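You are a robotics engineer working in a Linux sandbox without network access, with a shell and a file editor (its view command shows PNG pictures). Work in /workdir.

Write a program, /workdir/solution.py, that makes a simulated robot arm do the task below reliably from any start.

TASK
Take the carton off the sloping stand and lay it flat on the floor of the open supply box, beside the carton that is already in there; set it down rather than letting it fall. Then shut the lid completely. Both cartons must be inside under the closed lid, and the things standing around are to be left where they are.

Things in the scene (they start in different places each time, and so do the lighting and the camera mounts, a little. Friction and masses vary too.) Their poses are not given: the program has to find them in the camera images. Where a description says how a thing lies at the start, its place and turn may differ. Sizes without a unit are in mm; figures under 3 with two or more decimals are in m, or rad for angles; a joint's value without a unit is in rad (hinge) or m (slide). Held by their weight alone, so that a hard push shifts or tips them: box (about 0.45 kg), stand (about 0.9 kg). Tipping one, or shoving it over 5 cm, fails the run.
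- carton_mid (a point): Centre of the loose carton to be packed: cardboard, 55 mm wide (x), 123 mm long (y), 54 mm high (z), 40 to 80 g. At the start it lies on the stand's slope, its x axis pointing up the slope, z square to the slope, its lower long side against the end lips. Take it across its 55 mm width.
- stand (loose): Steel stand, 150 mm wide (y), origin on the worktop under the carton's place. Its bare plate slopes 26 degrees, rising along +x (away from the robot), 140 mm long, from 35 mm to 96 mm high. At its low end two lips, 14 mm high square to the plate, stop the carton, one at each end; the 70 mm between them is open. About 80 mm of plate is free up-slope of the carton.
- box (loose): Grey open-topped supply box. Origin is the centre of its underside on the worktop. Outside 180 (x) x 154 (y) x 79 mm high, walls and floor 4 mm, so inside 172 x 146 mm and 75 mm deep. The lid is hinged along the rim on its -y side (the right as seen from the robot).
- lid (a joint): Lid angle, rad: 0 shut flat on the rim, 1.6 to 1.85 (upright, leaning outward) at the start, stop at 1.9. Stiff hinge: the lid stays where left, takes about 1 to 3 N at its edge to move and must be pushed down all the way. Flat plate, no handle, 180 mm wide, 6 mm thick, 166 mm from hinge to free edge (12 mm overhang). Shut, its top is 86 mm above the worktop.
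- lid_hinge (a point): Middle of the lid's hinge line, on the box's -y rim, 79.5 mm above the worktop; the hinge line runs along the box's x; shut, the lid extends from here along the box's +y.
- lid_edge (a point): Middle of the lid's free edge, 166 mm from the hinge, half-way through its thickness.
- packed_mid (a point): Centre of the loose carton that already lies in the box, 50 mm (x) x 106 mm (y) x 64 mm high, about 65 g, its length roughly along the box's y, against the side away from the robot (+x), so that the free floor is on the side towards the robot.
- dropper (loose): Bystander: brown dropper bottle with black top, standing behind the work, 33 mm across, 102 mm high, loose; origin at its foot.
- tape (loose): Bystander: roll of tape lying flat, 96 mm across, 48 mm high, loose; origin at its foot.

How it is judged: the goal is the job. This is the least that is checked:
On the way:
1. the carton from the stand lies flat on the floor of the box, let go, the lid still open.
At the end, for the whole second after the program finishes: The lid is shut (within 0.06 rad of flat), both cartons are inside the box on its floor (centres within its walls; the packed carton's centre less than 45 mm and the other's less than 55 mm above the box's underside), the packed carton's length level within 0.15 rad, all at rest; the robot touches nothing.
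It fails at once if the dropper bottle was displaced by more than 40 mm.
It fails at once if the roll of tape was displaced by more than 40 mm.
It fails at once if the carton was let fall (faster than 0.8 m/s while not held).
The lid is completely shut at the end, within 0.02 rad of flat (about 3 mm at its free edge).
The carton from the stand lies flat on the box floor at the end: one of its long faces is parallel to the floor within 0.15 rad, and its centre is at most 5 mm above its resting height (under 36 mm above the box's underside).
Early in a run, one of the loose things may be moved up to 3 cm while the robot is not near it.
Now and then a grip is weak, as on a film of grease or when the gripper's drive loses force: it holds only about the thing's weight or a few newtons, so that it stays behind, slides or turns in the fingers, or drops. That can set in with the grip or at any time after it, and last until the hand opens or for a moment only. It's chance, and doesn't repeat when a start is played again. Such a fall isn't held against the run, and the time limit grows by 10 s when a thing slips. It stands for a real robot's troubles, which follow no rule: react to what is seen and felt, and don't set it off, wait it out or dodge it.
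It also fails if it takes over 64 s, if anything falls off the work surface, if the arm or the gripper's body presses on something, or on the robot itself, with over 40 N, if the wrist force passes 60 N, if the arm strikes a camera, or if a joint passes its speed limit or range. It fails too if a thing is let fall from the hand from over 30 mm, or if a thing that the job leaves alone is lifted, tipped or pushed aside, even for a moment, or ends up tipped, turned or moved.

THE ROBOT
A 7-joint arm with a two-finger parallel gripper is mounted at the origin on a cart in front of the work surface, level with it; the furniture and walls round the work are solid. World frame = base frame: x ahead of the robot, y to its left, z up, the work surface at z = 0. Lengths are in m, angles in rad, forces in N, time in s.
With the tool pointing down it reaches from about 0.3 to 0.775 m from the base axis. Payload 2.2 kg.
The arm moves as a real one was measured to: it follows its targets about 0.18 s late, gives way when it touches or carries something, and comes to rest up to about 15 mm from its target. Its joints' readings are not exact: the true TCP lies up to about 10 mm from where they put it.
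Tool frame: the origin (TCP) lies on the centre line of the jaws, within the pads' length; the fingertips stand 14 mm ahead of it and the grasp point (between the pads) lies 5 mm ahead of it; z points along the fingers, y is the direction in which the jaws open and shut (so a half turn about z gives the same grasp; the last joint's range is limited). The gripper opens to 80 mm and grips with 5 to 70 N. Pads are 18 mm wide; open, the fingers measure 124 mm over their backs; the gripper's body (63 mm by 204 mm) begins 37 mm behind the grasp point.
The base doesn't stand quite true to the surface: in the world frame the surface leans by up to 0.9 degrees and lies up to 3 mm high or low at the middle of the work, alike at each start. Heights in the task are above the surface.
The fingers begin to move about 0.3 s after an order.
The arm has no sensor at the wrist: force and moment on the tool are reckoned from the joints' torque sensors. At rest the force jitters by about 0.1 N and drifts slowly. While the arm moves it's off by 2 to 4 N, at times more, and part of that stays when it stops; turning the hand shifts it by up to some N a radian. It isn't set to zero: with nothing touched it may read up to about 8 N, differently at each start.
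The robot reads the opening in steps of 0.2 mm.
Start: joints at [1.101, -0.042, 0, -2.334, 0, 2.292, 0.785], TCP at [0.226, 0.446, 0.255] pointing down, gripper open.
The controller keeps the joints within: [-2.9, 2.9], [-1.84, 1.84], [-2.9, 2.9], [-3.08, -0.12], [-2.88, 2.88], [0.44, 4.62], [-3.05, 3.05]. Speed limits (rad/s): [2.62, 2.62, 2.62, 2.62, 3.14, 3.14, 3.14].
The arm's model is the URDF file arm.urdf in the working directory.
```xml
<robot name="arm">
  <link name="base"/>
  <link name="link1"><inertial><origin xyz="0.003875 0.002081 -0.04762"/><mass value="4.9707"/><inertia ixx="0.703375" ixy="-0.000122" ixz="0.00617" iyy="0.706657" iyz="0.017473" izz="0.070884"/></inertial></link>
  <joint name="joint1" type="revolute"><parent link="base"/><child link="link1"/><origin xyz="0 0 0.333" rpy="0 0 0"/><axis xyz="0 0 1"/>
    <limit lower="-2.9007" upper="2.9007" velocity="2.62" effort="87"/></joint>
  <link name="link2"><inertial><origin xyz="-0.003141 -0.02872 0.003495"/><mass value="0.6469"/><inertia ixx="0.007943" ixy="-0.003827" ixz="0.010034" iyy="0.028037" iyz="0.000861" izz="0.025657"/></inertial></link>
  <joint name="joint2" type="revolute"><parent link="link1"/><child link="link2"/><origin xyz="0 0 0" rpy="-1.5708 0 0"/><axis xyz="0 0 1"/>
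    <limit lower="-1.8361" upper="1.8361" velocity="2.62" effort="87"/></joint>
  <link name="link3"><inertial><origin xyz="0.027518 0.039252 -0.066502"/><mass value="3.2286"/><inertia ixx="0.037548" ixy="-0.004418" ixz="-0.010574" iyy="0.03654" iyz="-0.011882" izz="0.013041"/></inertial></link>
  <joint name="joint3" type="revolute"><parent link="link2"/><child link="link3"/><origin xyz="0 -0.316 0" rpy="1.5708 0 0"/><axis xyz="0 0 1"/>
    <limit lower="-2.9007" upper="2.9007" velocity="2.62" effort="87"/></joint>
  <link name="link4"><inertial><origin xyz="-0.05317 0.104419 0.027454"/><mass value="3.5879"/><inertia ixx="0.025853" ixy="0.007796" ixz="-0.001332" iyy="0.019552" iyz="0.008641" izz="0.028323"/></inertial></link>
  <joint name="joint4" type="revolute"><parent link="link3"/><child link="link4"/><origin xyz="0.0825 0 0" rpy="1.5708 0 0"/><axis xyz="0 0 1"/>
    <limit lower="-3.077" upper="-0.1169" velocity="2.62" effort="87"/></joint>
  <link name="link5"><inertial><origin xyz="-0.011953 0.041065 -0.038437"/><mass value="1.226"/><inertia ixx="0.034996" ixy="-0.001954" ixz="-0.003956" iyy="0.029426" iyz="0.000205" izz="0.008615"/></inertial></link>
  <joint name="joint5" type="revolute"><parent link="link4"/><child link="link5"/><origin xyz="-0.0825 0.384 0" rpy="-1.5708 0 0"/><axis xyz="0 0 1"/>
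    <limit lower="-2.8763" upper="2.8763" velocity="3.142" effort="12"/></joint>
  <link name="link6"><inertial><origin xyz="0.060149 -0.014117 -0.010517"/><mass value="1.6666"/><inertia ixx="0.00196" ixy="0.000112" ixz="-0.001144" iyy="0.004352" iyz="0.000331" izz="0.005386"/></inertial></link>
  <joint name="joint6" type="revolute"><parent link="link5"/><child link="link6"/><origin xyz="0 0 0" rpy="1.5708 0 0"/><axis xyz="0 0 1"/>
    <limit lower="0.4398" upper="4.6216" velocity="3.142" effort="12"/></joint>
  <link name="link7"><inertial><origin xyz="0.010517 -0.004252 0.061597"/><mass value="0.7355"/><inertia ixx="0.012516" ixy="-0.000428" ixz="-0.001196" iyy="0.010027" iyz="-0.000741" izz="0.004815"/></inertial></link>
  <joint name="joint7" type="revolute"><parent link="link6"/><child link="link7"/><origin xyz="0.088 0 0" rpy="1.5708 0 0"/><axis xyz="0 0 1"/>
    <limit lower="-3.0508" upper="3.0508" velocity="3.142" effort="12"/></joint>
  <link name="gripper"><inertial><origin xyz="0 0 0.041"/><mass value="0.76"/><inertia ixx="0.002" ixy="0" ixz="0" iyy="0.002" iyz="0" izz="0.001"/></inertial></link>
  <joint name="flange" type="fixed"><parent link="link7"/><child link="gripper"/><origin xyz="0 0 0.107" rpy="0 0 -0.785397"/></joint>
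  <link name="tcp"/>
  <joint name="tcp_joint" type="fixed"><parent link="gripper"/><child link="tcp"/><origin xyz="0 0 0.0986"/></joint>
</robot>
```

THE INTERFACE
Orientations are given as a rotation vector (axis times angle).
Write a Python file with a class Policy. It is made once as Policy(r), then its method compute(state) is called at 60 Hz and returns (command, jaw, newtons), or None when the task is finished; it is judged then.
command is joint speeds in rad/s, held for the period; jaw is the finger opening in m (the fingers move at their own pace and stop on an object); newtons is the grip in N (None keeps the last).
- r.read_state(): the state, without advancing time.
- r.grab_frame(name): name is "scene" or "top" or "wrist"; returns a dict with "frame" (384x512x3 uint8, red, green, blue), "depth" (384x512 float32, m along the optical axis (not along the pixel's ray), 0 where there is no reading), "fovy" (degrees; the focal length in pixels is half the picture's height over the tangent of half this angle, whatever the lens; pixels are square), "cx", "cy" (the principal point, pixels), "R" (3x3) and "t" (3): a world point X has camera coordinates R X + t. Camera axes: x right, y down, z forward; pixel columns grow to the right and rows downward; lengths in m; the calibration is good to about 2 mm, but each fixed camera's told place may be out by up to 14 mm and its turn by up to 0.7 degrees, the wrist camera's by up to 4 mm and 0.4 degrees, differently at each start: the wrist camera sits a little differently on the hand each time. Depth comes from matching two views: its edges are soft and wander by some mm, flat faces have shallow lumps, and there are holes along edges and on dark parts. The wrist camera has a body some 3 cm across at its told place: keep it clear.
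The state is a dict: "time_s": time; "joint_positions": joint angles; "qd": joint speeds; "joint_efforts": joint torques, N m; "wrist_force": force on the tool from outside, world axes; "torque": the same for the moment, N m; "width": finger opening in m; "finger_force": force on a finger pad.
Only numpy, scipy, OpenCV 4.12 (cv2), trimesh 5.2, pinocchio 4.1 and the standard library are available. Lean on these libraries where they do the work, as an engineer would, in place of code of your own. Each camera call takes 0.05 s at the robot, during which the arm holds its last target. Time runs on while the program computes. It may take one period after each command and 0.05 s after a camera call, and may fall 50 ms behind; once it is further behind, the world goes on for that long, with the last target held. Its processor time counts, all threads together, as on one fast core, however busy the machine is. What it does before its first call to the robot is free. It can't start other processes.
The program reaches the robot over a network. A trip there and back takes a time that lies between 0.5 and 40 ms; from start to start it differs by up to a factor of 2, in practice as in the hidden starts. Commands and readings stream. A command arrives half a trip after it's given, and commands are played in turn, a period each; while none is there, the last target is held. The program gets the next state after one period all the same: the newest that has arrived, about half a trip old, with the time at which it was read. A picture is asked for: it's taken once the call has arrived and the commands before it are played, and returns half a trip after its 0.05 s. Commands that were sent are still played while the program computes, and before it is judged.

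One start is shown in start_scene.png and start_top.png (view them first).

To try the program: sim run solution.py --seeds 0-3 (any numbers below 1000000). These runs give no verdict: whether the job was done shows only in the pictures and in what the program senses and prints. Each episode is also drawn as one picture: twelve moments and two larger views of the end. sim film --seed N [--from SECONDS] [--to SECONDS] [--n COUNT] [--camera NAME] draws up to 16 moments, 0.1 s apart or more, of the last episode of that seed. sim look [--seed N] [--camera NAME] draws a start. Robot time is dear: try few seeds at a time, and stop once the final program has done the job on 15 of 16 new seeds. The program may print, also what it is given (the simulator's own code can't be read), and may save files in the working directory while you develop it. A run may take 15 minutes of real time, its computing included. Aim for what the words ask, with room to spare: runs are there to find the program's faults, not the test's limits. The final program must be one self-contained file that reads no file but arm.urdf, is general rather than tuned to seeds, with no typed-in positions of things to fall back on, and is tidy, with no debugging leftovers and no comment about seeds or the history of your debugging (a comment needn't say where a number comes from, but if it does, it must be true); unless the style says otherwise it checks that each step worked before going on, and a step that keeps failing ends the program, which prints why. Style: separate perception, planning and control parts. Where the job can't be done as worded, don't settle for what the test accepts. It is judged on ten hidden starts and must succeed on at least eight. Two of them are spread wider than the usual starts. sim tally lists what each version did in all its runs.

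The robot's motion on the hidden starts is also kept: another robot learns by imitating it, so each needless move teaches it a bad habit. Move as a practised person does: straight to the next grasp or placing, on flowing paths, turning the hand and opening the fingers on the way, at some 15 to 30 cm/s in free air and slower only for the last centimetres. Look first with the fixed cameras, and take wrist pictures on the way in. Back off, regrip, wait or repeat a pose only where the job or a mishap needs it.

View /workdir/start_scene.png

View /workdir/start_top.png

```bash
cd /workdir; ls -la; sim --help; sim run --help; sim look --help; sim film --help; nproc; python -V; python -c "import matplotlib"
```

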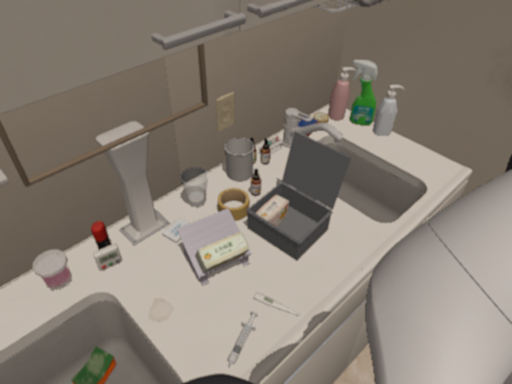

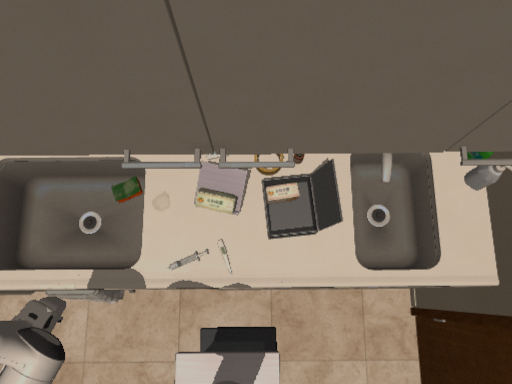

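```text
total 460
drwxr-xr-x  3 agent agent   4096 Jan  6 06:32 .
drwxr-xr-x 23 root  root    4096 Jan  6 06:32 ..
-rw-r--r--  1 agent agent   3568 Jan  1  1970 arm.urdf
drwxr-xr-x  2 agent agent   4096 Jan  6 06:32 pics
-rw-r--r--  1 agent agent 206993 Jan  1  1970 start_scene.png
-rw-r--r--  1 agent agent 243872 Jan  1  1970 start_top.png
usage: sim [-h] {run,look,film,tally} ...

positional arguments:
  {run,look,film,tally}

options:
  -h, --help            show this help message and exit
usage: sim run [-h] [--seeds SEEDS] [--film] program

positional arguments:
  program

options:
  -h, --help     show this help message and exit
  --seeds SEEDS
  --film
usage: sim look [-h] [--seed SEED] [--camera CAMERA]

options:
  -h, --help       show this help message and exit
  --seed SEED
  --camera CAMERA
usage: sim film [-h] [--seed SEED] [--from START] [--to STOP] [--n N]
                [--camera CAMERA]

options:
  -h, --help       show this help message and exit
  --seed SEED
  --from START
  --to STOP
  --n N
  --camera CAMERA
4
Python 3.13.15
Traceback (most recent call last):
  File "<string>", line 1, in <module>
    import matplotlib
ModuleNotFoundError: No module named 'matplotlib'
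```

```bash
cd /workdir; mkdir -p d; cat > probe.py <<'E'
import numpy as np, pickle, time, os, glob
class Policy:
    def __init__(s,r):
        s.r=r
    def compute(s,st):
        out={n:s.r.grab_frame(n) for n in ("scene","top","wrist")}
        out['top2']=s.r.grab_frame('top')
        out['st']=st
        k=len(glob.glob('d/p*.pkl'))
        pickle.dump(out,open('d/p%d_%d.pkl'%(k,os.getpid()),'wb'))
        print(st, {n:(out[n]['fovy'],out[n]['cx'],out[n]['cy'],-out[n]['R'].T@out[n]['t'],out[n]['R']) for n in ("scene","top","wrist")})
        return None
E
time sim run probe.py --seeds 0-5; ls d pics; sim tally
```

```text
seed 0: ran (1.52 s)
  peaks (forces smoothed over 0.04 s; joint_speed as a share of its limit): {'wrist_N': 0.04, 'joint_speed': 0.0}
  printed:
    {'time_s': 0.0, 'joint_positions': array([ 1.10089340e+00, -4.25338720e-02,  9.99444130e-05, -2.33350573e+00,
            7.43286116e-08,  2.29243608e+00,  7.85403378e-01]), 'qd': array([-0.00157416, -0.00112558, -0.00118194, -0.00016922,  0.00074206,
            0.00220939,  0.00026453]), 'joint_efforts': array([ 2.00147080e-01, -2.72056454e+01,  1.53156523e-01,  2.07413136e+01,
            5.90984672e-01,  1.89969825e+00,  9.62479924e-03]), 'wrist_force': array([ 1.4469124 ,  1.45213395, -2.34755708]), 'torque': array([ 0.17625062, -0.33793529, -0.10125162]), 'finger_force': 0.0, 'width': 0.080444} {'scene': (50.22593813288826, 255.4953230019901, 189.64730398040862, array([0.11162029, 0.41360178, 0.87245498]), array([[-0.74573065, -0.66617028, -0.01014662],
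           [-0.45910315,  0.52485089, -0.71676763],
           [ 0.48281476, -0.52985725, -0.69723827]])), 'top': (46.35746089475069, 256.72292345540706, 186.16842430701408, array([ 0.37214151, -0.08924747,  1.46072932]), array([[-0.00903005, -0.99994928,  0.00446102],
           [-0.9780926 ,  0.00790465, -0.20802013],
           [ 0.20797432, -0.00624172, -0.97811437]])), 'wrist': (65.21653949681614, 253.32936535694975, 194.73670504606793, array([0.25788706, 0.50782791, 0.3353365 ]), array([[ 8.91743180e-01, -4.52541707e-01, -3.23027886e-04],
           [-4.28876722e-01, -8.45338195e-01,  3.18540568e-01],
           [-1.44425960e-01, -2.83917840e-01, -9.47909174e-01]]))}
seed 1: ran (1.51 s)
  peaks (forces smoothed over 0.04 s; joint_speed as a share of its limit): {'wrist_N': 0.04, 'joint_speed': 0.0}
  printed:
    {'time_s': 0.0, 'joint_positions': array([ 1.10089550e+00, -4.25319414e-02,  9.70065077e-05, -2.33350783e+00,
            6.69430270e-07,  2.29244166e+00,  7.85399214e-01]), 'qd': array([-0.00134483, -0.00054316,  0.0018101 ,  0.00118748,  0.00093892,
            0.00101899,  0.00071383]), 'joint_efforts': array([ 3.69612656e-01, -2.66748770e+01,  3.33743236e-01,  2.16503477e+01,
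            4.29650443e-01,  2.60912217e+00, -1.51831343e-02]), 'wrist_force': array([-0.15087615, -2.33180049, -0.63091219]), 'torque': array([-0.09978028,  0.03402564, -0.12130735]), 'finger_force': 0.0, 'width': 0.080444} {'scene': (50.22593813288826, 255.4953230019901, 189.64730398040862, array([0.13119905, 0.43430343, 0.86717852]), array([[-0.70638977, -0.70781945,  0.00226209],
           [-0.4918217 ,  0.48852495, -0.72073212],
           [ 0.50904312, -0.51023035, -0.69320999]])), 'top': (46.35746089475069, 256.72292345540706, 186.16842430701408, array([ 0.36191182, -0.09696006,  1.45002906]), array([[-0.01866993, -0.99982437,  0.00162974],
           [-0.98257106,  0.01804618, -0.18500929],
           [ 0.18494739, -0.00505545, -0.98273542]])), 'wrist': (65.21653949681614, 253.32936535694975, 194.73670504606793, array([0.25789109, 0.50782549, 0.33533844]), array([[ 8.91743180e-01, -4.52541707e-01, -3.23027886e-04],
           [-4.28876722e-01, -8.45338195e-01,  3.18540568e-01],
           [-1.44425960e-01, -2.83917840e-01, -9.47909174e-01]]))}
seed 2: ran (1.51 s)
  peaks (forces smoothed over 0.04 s; joint_speed as a share of its limit): {'wrist_N': 0.04, 'joint_speed': 0.0}
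  printed:
    {'time_s': 0.0, 'joint_positions': array([ 1.10089834e+00, -4.25318692e-02,  9.83614173e-05, -2.33350593e+00,
           -1.62255023e-06,  2.29244335e+00,  7.85400618e-01]), 'qd': array([ 9.71704558e-04,  8.25526872e-05,  1.05668977e-03, -1.31252930e-03,
            7.45324030e-04,  2.18791515e-04,  2.29056671e-04]), 'joint_efforts': array([ -0.2318473 , -27.41134328,  -0.26855731,  21.6239611 ,
             0.34064589,   2.40858255,   0.08906039]), 'wrist_force': array([-0.12006213, -0.10959798, -2.26674892]), 'torque': array([ 0.09617116,  0.14685321, -0.01383876]), 'finger_force': 0.0, 'width': 0.080444} {'scene': (50.22593813288826, 255.4953230019901, 189.64730398040862, array([0.10439887, 0.41975031, 0.87316645]), array([[-0.71650485, -0.69755278,  0.00639776],
           [-0.49044677,  0.49720758, -0.71571404],
           [ 0.4960673 , -0.51595034, -0.69836415]])), 'top': (46.35746089475069, 256.72292345540706, 186.16842430701408, array([ 0.35558966, -0.10816324,  1.4879475 ]), array([[-2.54160235e-02, -9.99658047e-01, -6.14935947e-03],
           [-9.78063658e-01,  2.61382523e-02, -2.06659800e-01],
           [ 2.06749865e-01,  7.61994694e-04, -9.78393537e-01]])), 'wrist': (65.21653949681614, 253.32936535694975, 194.73670504606793, array([0.25789371, 0.5078244 , 0.33533936]), array([[ 8.91743180e-01, -4.52541707e-01, -3.23027886e-04],
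           [-4.28876722e-01, -8.45338195e-01,  3.18540568e-01],
           [-1.44425960e-01, -2.83917840e-01, -9.47909174e-01]]))}
seed 3: ran (1.52 s)
  peaks (forces smoothed over 0.04 s; joint_speed as a share of its limit): {'wrist_N': 0.04, 'joint_speed': 0.0}
  printed:
    {'time_s': 0.0, 'joint_positions': array([ 1.10089630e+00, -4.25322483e-02,  9.62573116e-05, -2.33350617e+00,
            3.50475252e-06,  2.29244055e+00,  7.85401282e-01]), 'qd': array([ 1.53095052e-04,  3.92067243e-04, -1.92625013e-04, -9.47389261e-04,
           -1.44664188e-05, -1.12562093e-03,  2.45436490e-05]), 'joint_efforts': array([  0.09876956, -25.54410622,   0.0499836 ,  19.63414852,
             0.51800975,   1.87747882,   0.09436625]), 'wrist_force': array([0.97346437, 0.62425409, 1.31786116]), 'torque': array([ 0.07979757, -0.09816984, -0.01847901]), 'finger_force': 0.0, 'width': 0.080444} {'scene': (50.22593813288826, 255.4953230019901, 189.64730398040862, array([0.11660424, 0.43325167, 0.87783076]), array([[-0.69785181, -0.71570527,  0.02772756],
           [-0.51009676,  0.46945096, -0.72070597],
           [ 0.50279633, -0.5170897 , -0.69268614]])), 'top': (46.35746089475069, 256.72292345540706, 186.16842430701408, array([ 0.36983808, -0.10811794,  1.48102833]), array([[ 0.01888982, -0.99978074,  0.00903605],
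           [-0.98132585, -0.02026995, -0.19128177],
           [ 0.19142299, -0.00525403, -0.98149357]])), 'wrist': (65.21653949681614, 253.32936535694975, 194.73670504606793, array([0.25788811, 0.50782592, 0.33533797]), array([[ 8.91743349e-01, -4.52541375e-01, -3.22785370e-04],
           [-4.28876477e-01, -8.45338320e-01,  3.18540565e-01],
           [-1.44425648e-01, -2.83917995e-01, -9.47909175e-01]]))}
seed 4: ran (1.52 s)
  peaks (forces smoothed over 0.04 s; joint_speed as a share of its limit): {'wrist_N': 0.04, 'joint_speed': 0.0}
  printed:
    {'time_s': 0.0, 'joint_positions': array([ 1.10089600e+00, -4.25318527e-02,  9.77665364e-05, -2.33350448e+00,
            1.10887574e-06,  2.29244040e+00,  7.85396710e-01]), 'qd': array([-4.59330727e-04, -1.17249939e-03, -6.03111766e-04,  2.00643606e-04,
            5.87008670e-04, -4.85556023e-04,  2.04774902e-05]), 'joint_efforts': array([-1.22992292e+00, -2.68663804e+01, -1.25994312e+00,  2.18305687e+01,
            4.61824795e-03,  2.80262734e+00, -9.32555990e-02]), 'wrist_force': array([-3.13512423, -0.83364986, -0.61986342]), 'torque': array([-0.08237765,  0.47352718, -0.18524568]), 'finger_force': 0.0, 'width': 0.080444} {'scene': (50.22593813288826, 255.4953230019901, 189.64730398040862, array([0.12242709, 0.44170754, 0.89605532]), array([[-0.71828452, -0.69548506,  0.01918013],
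           [-0.49682161,  0.49341948, -0.71393663],
           [ 0.48706841, -0.52233873, -0.69994758]])), 'top': (46.35746089475069, 256.72292345540706, 186.16842430701408, array([ 0.36567075, -0.09994171,  1.44310245]), array([[-0.07453084, -0.99721465, -0.00284622],
           [-0.97493293,  0.07346496, -0.21002066],
           [ 0.20964477, -0.01287814, -0.97769281]])), 'wrist': (65.21653949681614, 253.32936535694975, 194.73670504606793, array([0.25789234, 0.50782533, 0.33533864]), array([[ 8.91743180e-01, -4.52541707e-01, -3.23027886e-04],
           [-4.28876722e-01, -8.45338195e-01,  3.18540568e-01],
           [-1.44425960e-01, -2.83917840e-01, -9.47909174e-01]]))}
seed 5: ran (1.52 s)
  peaks (forces smoothed over 0.04 s; joint_speed as a share of its limit): {'wrist_N': 0.04, 'joint_speed': 0.0}
  printed:
    {'time_s': 0.0, 'joint_positions': array([ 1.10089645e+00, -4.25340864e-02,  9.72187628e-05, -2.33350938e+00,
            1.50906671e-06,  2.29243776e+00,  7.85396072e-01]), 'qd': array([-0.00077511, -0.00186623,  0.00059376, -0.00019367,  0.0006768 ,
           -0.00214935, -0.00088878]), 'joint_efforts': array([ -0.27025004, -26.90017078,  -0.32167366,  21.63243264,
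             0.85794957,   2.78498011,   0.41357659]), 'wrist_force': array([-0.22048533, -1.50687063, -0.49451439]), 'torque': array([-0.43998233, -0.03354171,  0.3052412 ]), 'finger_force': 0.0, 'width': 0.080444} {'scene': (50.22593813288826, 255.4953230019901, 189.64730398040862, array([0.122318  , 0.44631013, 0.87015535]), array([[-0.70818312, -0.70600921,  0.00525997],
           [-0.4750347 ,  0.47095939, -0.74332987],
           [ 0.5223205 , -0.52891233, -0.66890436]])), 'top': (46.35746089475069, 256.72292345540706, 186.16842430701408, array([ 0.34294012, -0.10108037,  1.47570339]), array([[-4.03183921e-02, -9.99186740e-01,  5.34801527e-04],
           [-9.75459296e-01,  3.92449998e-02, -2.16654081e-01],
           [ 2.16456897e-01, -9.25682131e-03, -9.76248290e-01]])), 'wrist': (65.21653949681614, 253.32936535694975, 194.73670504606793, array([0.25789073, 0.50782579, 0.33533828]), array([[ 8.91743349e-01, -4.52541375e-01, -3.22785370e-04],
           [-4.28876477e-01, -8.45338320e-01,  3.18540565e-01],
           [-1.44425648e-01, -2.83917995e-01, -9.47909175e-01]]))}
6 run
d:
p0_916.pkl
p1_920.pkl
p2_924.pkl
p3_921.pkl
p4_953.pkl
p5_956.pkl

pics:
version 1, probe.py: 6 runs, on seeds 0-5; peak wrist force 0 N, highest fall 0 mm, largest shift of a thing to be left alone 0 mm
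The program as it stands hasn't run.

real	0m24.893s
user	0m0.032s
sys	0m0.008s
```

```bash
cd /workdir; cat > viz.py <<'E'
import numpy as np, cv2, pickle, glob
def cloud(f):
    d=f['depth']; h,w=d.shape; F=h/2/np.tan(np.radians(f['fovy'])/2)
    v,u=np.mgrid[:h,:w]
    P=np.stack([(u-f['cx'])/F*d,(v-f['cy'])/F*d,d],-1)
    return (P-f['t'])@f['R'], d>0
def hmap(f,x0=.25,x1=.85,y0=-.45,y1=.3,res=.0015,zmax=.27,ps=2):
    P,ok=cloud(f); C=f['frame'][ok]; P=P[ok]
    m=(P[:,2]<zmax+.05); P=P[m];C=C[m]
    o=np.argsort(P[:,2]);P=P[o];C=C[o]
    H,W=int((x1-x0)/res),int((y1-y0)/res)
    a=np.zeros((H,W,3),np.uint8);b=a.copy()
    r=((x1-P[:,0])/res).astype(int);c=((y1-P[:,1])/res).astype(int)
    m=(r>=0)&(r<H-ps)&(c>=0)&(c<W-ps)
    col=cv2.applyColorMap(np.clip((P[:,2]+.02)/(zmax+.02)*255,0,255).astype(np.uint8)[:,None],cv2.COLORMAP_TURBO)[:,0]
    for i in range(ps):
      for j in range(ps):
        a[r[m]+i,c[m]+j]=C[m][:,::-1]; b[r[m]+i,c[m]+j]=col[m]
    return a,b
E
cat > v1.py <<'E'
from viz import *
fs=sorted(glob.glob('d/p*.pkl'))
rows=[]
for p in fs:
    D=pickle.load(open(p,'rb'))
    rows.append(np.hstack([*hmap(D['top']),*hmap(D['scene'])]))
cv2.imwrite('a.png',np.vstack(rows[:3]));cv2.imwrite('b.png',np.vstack(rows[3:]))
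cv2.imwrite('c.png',np.vstack([np.hstack([cv2.resize(pickle.load(open(p,'rb'))['scene']['frame'][110:310,150:380,::-1],None,fx=3,fy=3,interpolation=cv2.INTER_CUBIC) for p in fs[i:i+3]]) for i in (0,3)]))
E
python v1.py; ls pics
```

View /workdir/a.png

View /workdir/b.png

View /workdir/c.png

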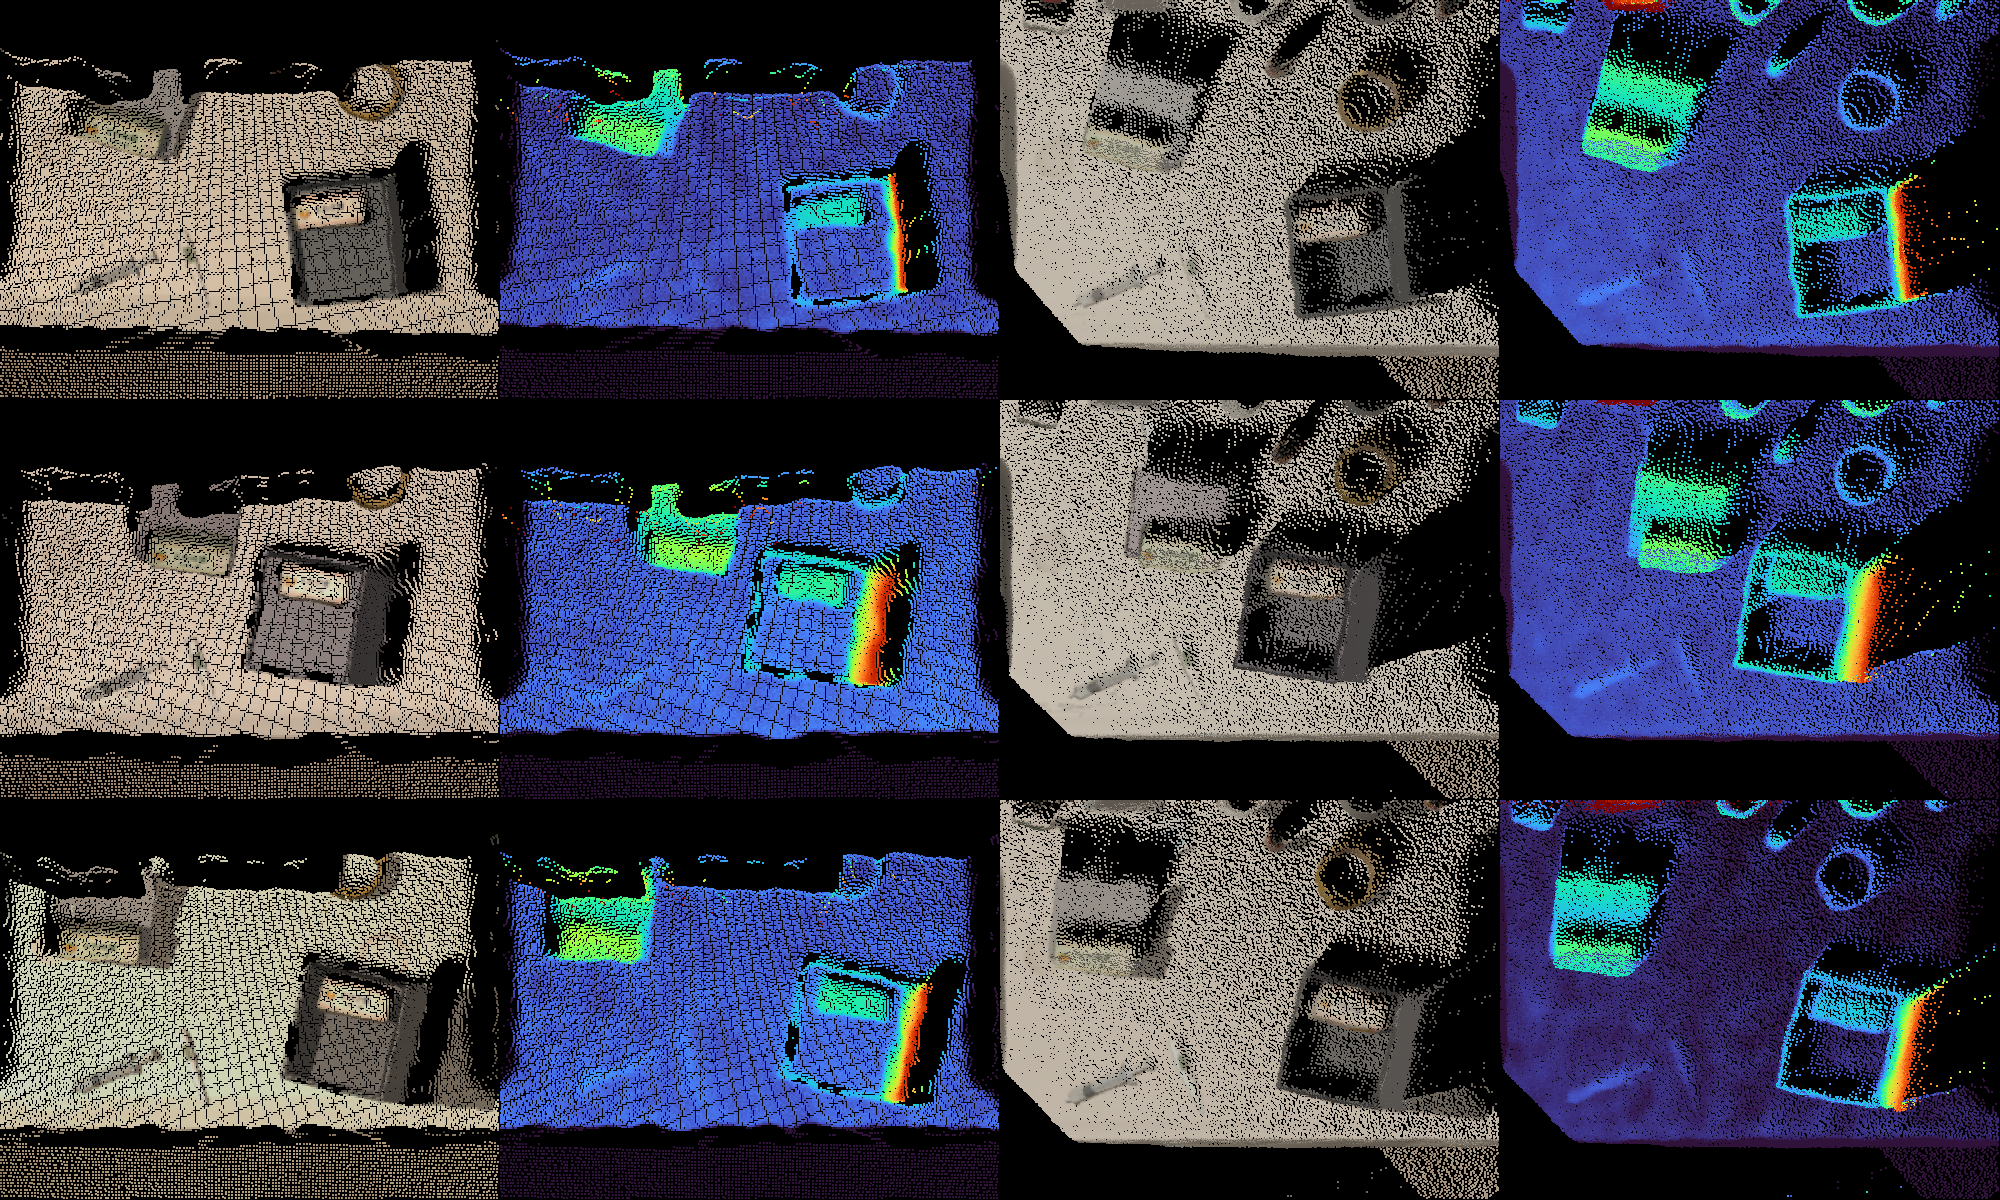

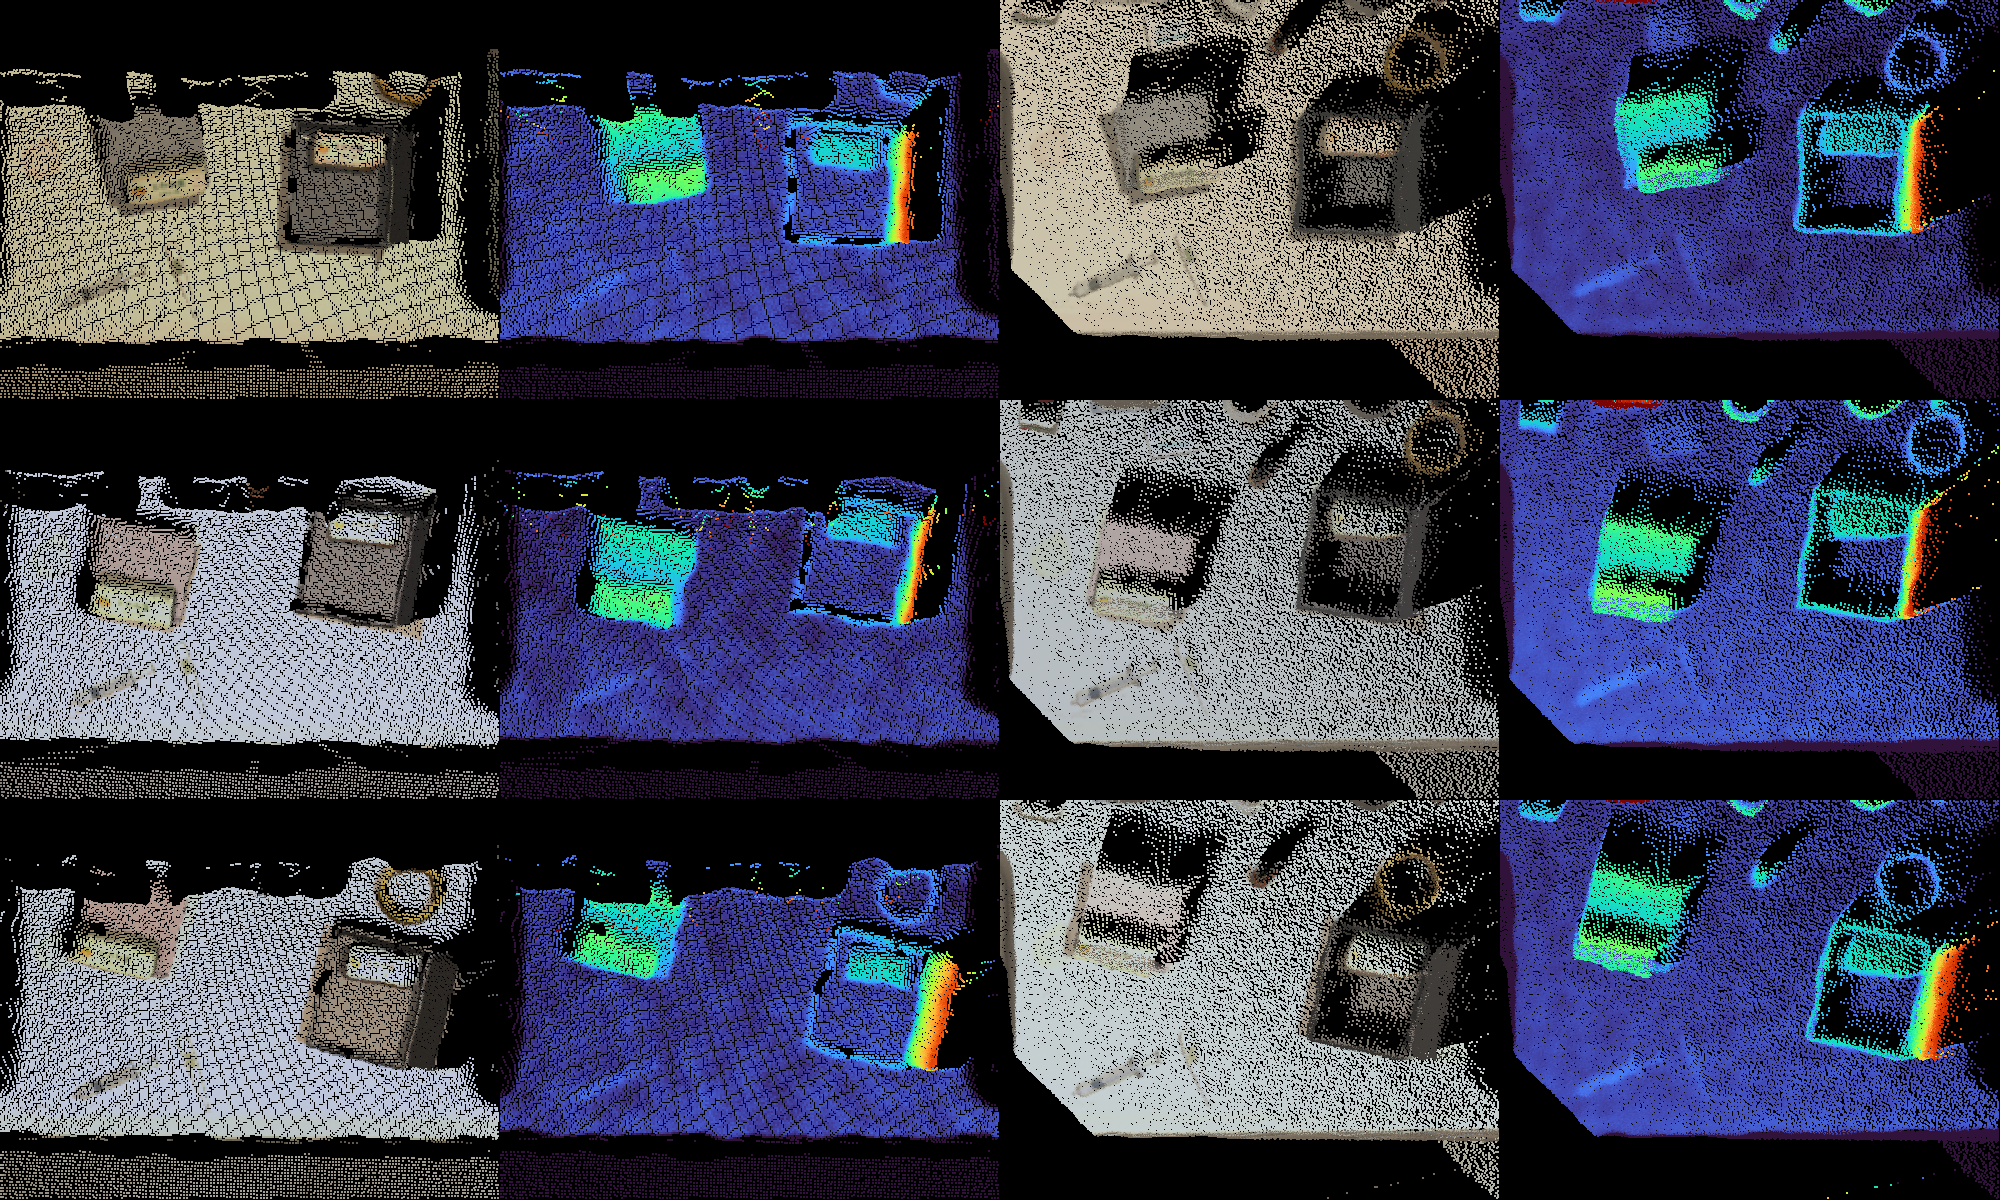

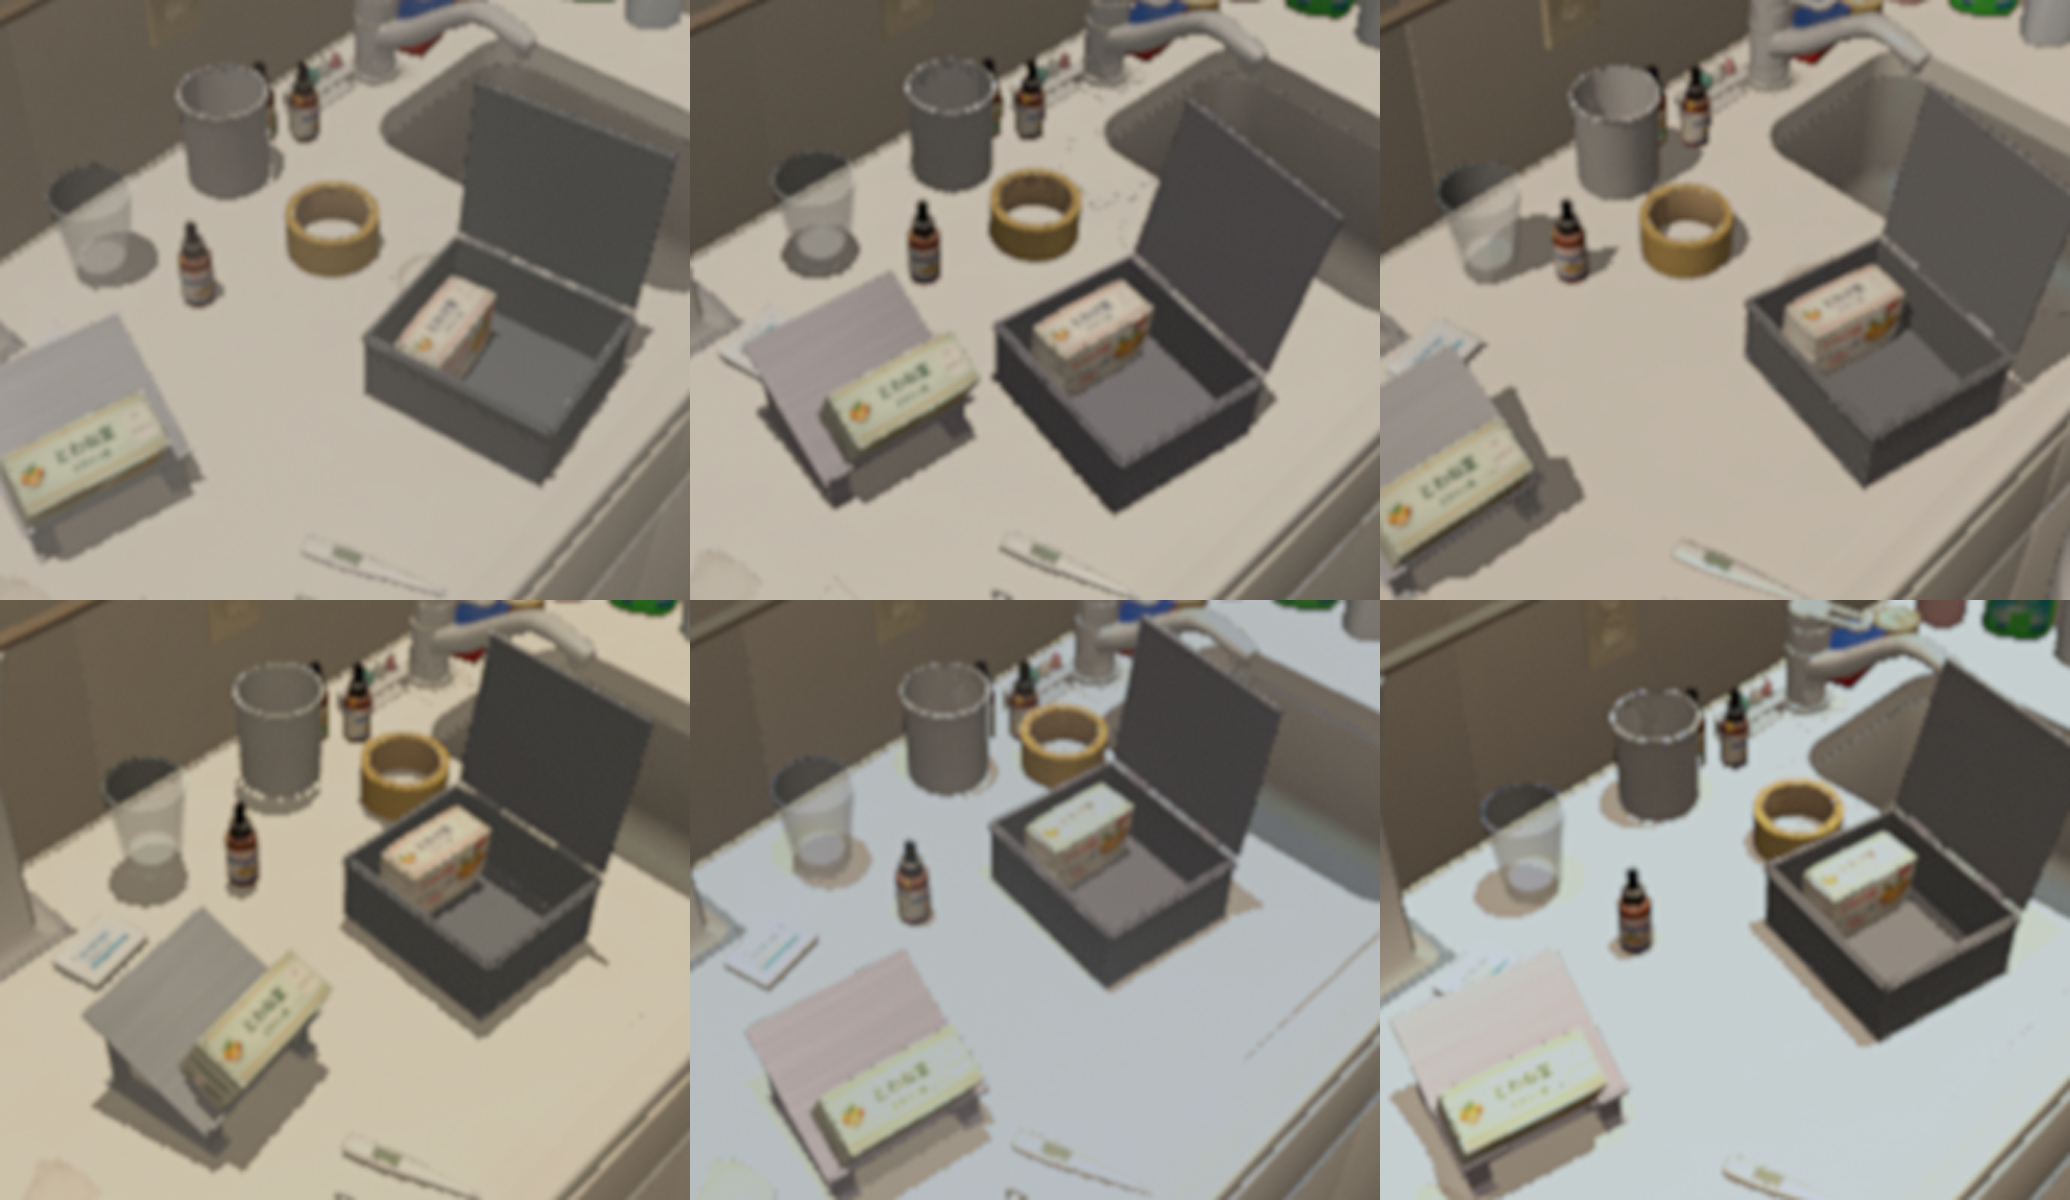

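```bash
cd /workdir; cat > probe2.py <<'E'
import numpy as np, pickle, os, cv2, pinocchio as pin
from scipy.spatial.transform import Rotation as Ro
def cloud(f):
    d=f['depth']; h,w=d.shape; F=h/2/np.tan(np.radians(f['fovy'])/2)
    v,u=np.mgrid[:h,:w]
    P=np.stack([(u-f['cx'])/F*d,(v-f['cy'])/F*d,d],-1)
    return (P-f['t'])@f['R'], d>0
def Rz(a): return Ro.from_rotvec([0,0,a]).as_matrix()
def Ry(a): return Ro.from_rotvec([0,a,0]).as_matrix()
def coarse(f):
    P,ok=cloud(f); P=P[ok]; P=P[(P[:,0]>.3)&(P[:,0]<.8)&(abs(P[:,1])<.5)]
    T=P[abs(P[:,2])<.03]
    for th in (.02,.01,.005,.004):
        c=np.linalg.lstsq(np.c_[T[:,:2],np.ones(len(T))],T[:,2],rcond=None)[0]
        T=T[abs(T[:,:2]@c[:2]+c[2]-T[:,2])<th]
    P[:,2]-=P[:,:2]@c[:2]+c[2]
    def occ(Q):
        g=np.zeros((125,250),np.float32); g[((Q[:,0]-.3)/.004).astype(int),((Q[:,1]+.5)/.004).astype(int)]=1; return g
    A=occ(P[(P[:,2]>.05)&(P[:,2]<.085)]);B=occ(P[(P[:,2]>.09)&(P[:,2]<.14)]);C=occ(P[(P[:,2]>.085)&(P[:,2]<.125)])
    X,Y=np.mgrid[-35:36,-35:36]*.004
    bb=bc=(-1e9,)
    for a in np.arange(-.6,.61,.05):
        x=X*np.cos(a)+Y*np.sin(a);y=-X*np.sin(a)+Y*np.cos(a)
        ring=(abs(np.maximum(abs(x)-.088,abs(y)-.075))<.005)*1.
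        lid=((abs(x)<.09)&(abs(y+.082)<.008))*1.
        s=cv2.filter2D(A,-1,ring,borderType=0)+cv2.filter2D(B,-1,lid,borderType=0)
        i=np.unravel_index(s.argmax(),s.shape); bb=max(bb,(s[i],i[0]*.004+.302,i[1]*.004-.498,a))
        k=((abs(x)<.025)&(abs(y)<.0615))*2.-((abs(x)<.04)&(abs(y)<.08))
        s=cv2.filter2D(C,-1,k,borderType=0)
        i=np.unravel_index(s.argmax(),s.shape); bc=max(bc,(s[i],i[0]*.004+.302,i[1]*.004-.498,a))
    return bb,bc,c
class Policy:
    def __init__(s,r):
        s.r=r; s.m=pin.buildModelFromUrdf('arm.urdf'); s.d=s.m.createData(); s.f=s.m.getFrameId('tcp'); s.g=None; s.log=[]; s.pics=[]; s.jaw=.08
    def fk(s,q):
        pin.framesForwardKinematics(s.m,s.d,q); M=s.d.oMf[s.f]; return M.translation.copy(),M.rotation.copy()
    def ik(s,p,R):
        q=s.q.copy()
        for _ in range(3):
            a,B=s.fk(q); J=pin.computeFrameJacobian(s.m,s.d,q,s.f,pin.LOCAL_WORLD_ALIGNED)
            Ji=J.T@np.linalg.inv(J@J.T+1e-5*np.eye(6)); n=np.zeros(7); n[2]=-.01*q[2]
            q+=Ji@np.r_[p-a,pin.log3(R@B.T)]+n-Ji@(J@n)
        return q
    def move(s,p,R,T,pic=None):
        a,B=s.fk(s.q); w=pin.log3(R@B.T); n=int(T*60)
        for i in range(1,n+1):
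            u=i/n; u=u**3*(10-15*u+6*u*u)
            if pic and i==int(n*pic): s.snap()
            q=s.ik(a+u*(p-a),pin.exp3(u*w)@B); v=(q-s.q)*60; s.q=q; yield v
    def wait(s,T):
        for i in range(int(T*60)): yield np.zeros(7)
    def snap(s,n='wrist'):
        f=s.r.grab_frame(n); f['st']=s.st; f['st2']=s.r.read_state(); f['name']=n; s.pics.append(f)
    def run(s):
        s.q=s.st['joint_positions'].copy()
        s.snap('scene');s.snap('top');s.snap()
        b,c,pl=coarse(s.pics[0]); print(b,c,pl)
        D=np.array([[0,1,0],[1,0,0],[0,0,-1.]])
        Rc=Rz(c[3])@Ry(-np.radians(26))@D; pc=np.array([c[1],c[2],.097])
        yield from s.move(pc-Rc[:,2]*.12,Rc,2.0,.75); yield from s.wait(1.); s.snap()
        yield from s.move(pc-Rc[:,2]*.05,Rc,.8,.5); yield from s.wait(1.); s.snap()
        yield from s.move(pc-Rc[:,2]*.05+[0,.01,0],Rc,.8); yield from s.wait(.6)
        yield from s.move(pc-Rc[:,2]*.05+[0,-.01,0],Rc,.8); yield from s.wait(.6)
        Rb=Rz(b[3])@D; pb=np.array([b[1],b[2],0])+Rz(b[3])@[-.028,0.01,0]
        s.jaw=.055
        yield from s.move(pb+[0,0,.2],Rb,1.6,.7); yield from s.wait(1.); s.snap()
        yield from s.move(pb+[0,0,.13],Rb,1.); yield from s.wait(1.); s.snap(); s.snap('scene')
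        s.jaw=0
        yield from s.move(pb+[0,0,.3],Rb,1.); yield from s.wait(1.); s.snap()
        pickle.dump((s.log,s.pics),open('d/e_%.3f.pkl'%b[1],'wb'))
    def compute(s,st):
        s.st=st
        if s.g is None: s.g=s.run()
        v=next(s.g,None)
        if v is None: return None
        s.log.append((st,s.q.copy(),s.jaw))
        return v,s.jaw,20
E
python - <<'E'
from probe2 import *
import glob
for p in sorted(glob.glob('d/p*')):
    D=pickle.load(open(p,'rb')); b,c,pl=coarse(D['scene']); print(np.round(b,3),np.round(c,3),pl.round(4), coarse(D['top'])[2].round(4))
E
```

```text
[ 4.59e+02  4.74e-01 -2.14e-01  1.50e-01] [ 3.01e+02  6.30e-01  1.18e-01 -3.00e-01] [-0.02    0.0044  0.014 ] [-0.0162 -0.0047  0.0125]
[ 4.93e+02  5.30e-01 -1.46e-01 -1.50e-01] [3.02e+02 6.22e-01 3.00e-02 0.00e+00] [-0.0082 -0.0106  0.0089] [-0.0138 -0.0124  0.0232]
[ 4.68e+02  4.90e-01 -2.10e-01 -2.50e-01] [ 3.11e+02  6.18e-01  1.58e-01 -1.50e-01] [-0.0097  0.0052 -0.0065] [-0.0084 -0.0006  0.0189]
[ 4.64e+02  5.90e-01 -2.26e-01  0.00e+00] [3.12e+02 5.94e-01 3.40e-02 1.50e-01] [-0.0095  0.0024  0.0005] [-0.0046  0.0043  0.0034]
[ 4.72e+02  6.18e-01 -2.34e-01 -1.50e-01] [ 3.02e+02  5.46e-01  1.02e-01 -1.50e-01] [-0.0179 -0.0054  0.0158] [-0.0158 -0.0053  0.004 ]
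[ 4.74e+02  5.66e-01 -2.54e-01 -2.50e-01] [ 2.96e+02  6.22e-01  1.26e-01 -3.00e-01] [-0.017  -0.0104  0.0113] [-0.0068 -0.0066  0.0027]
```

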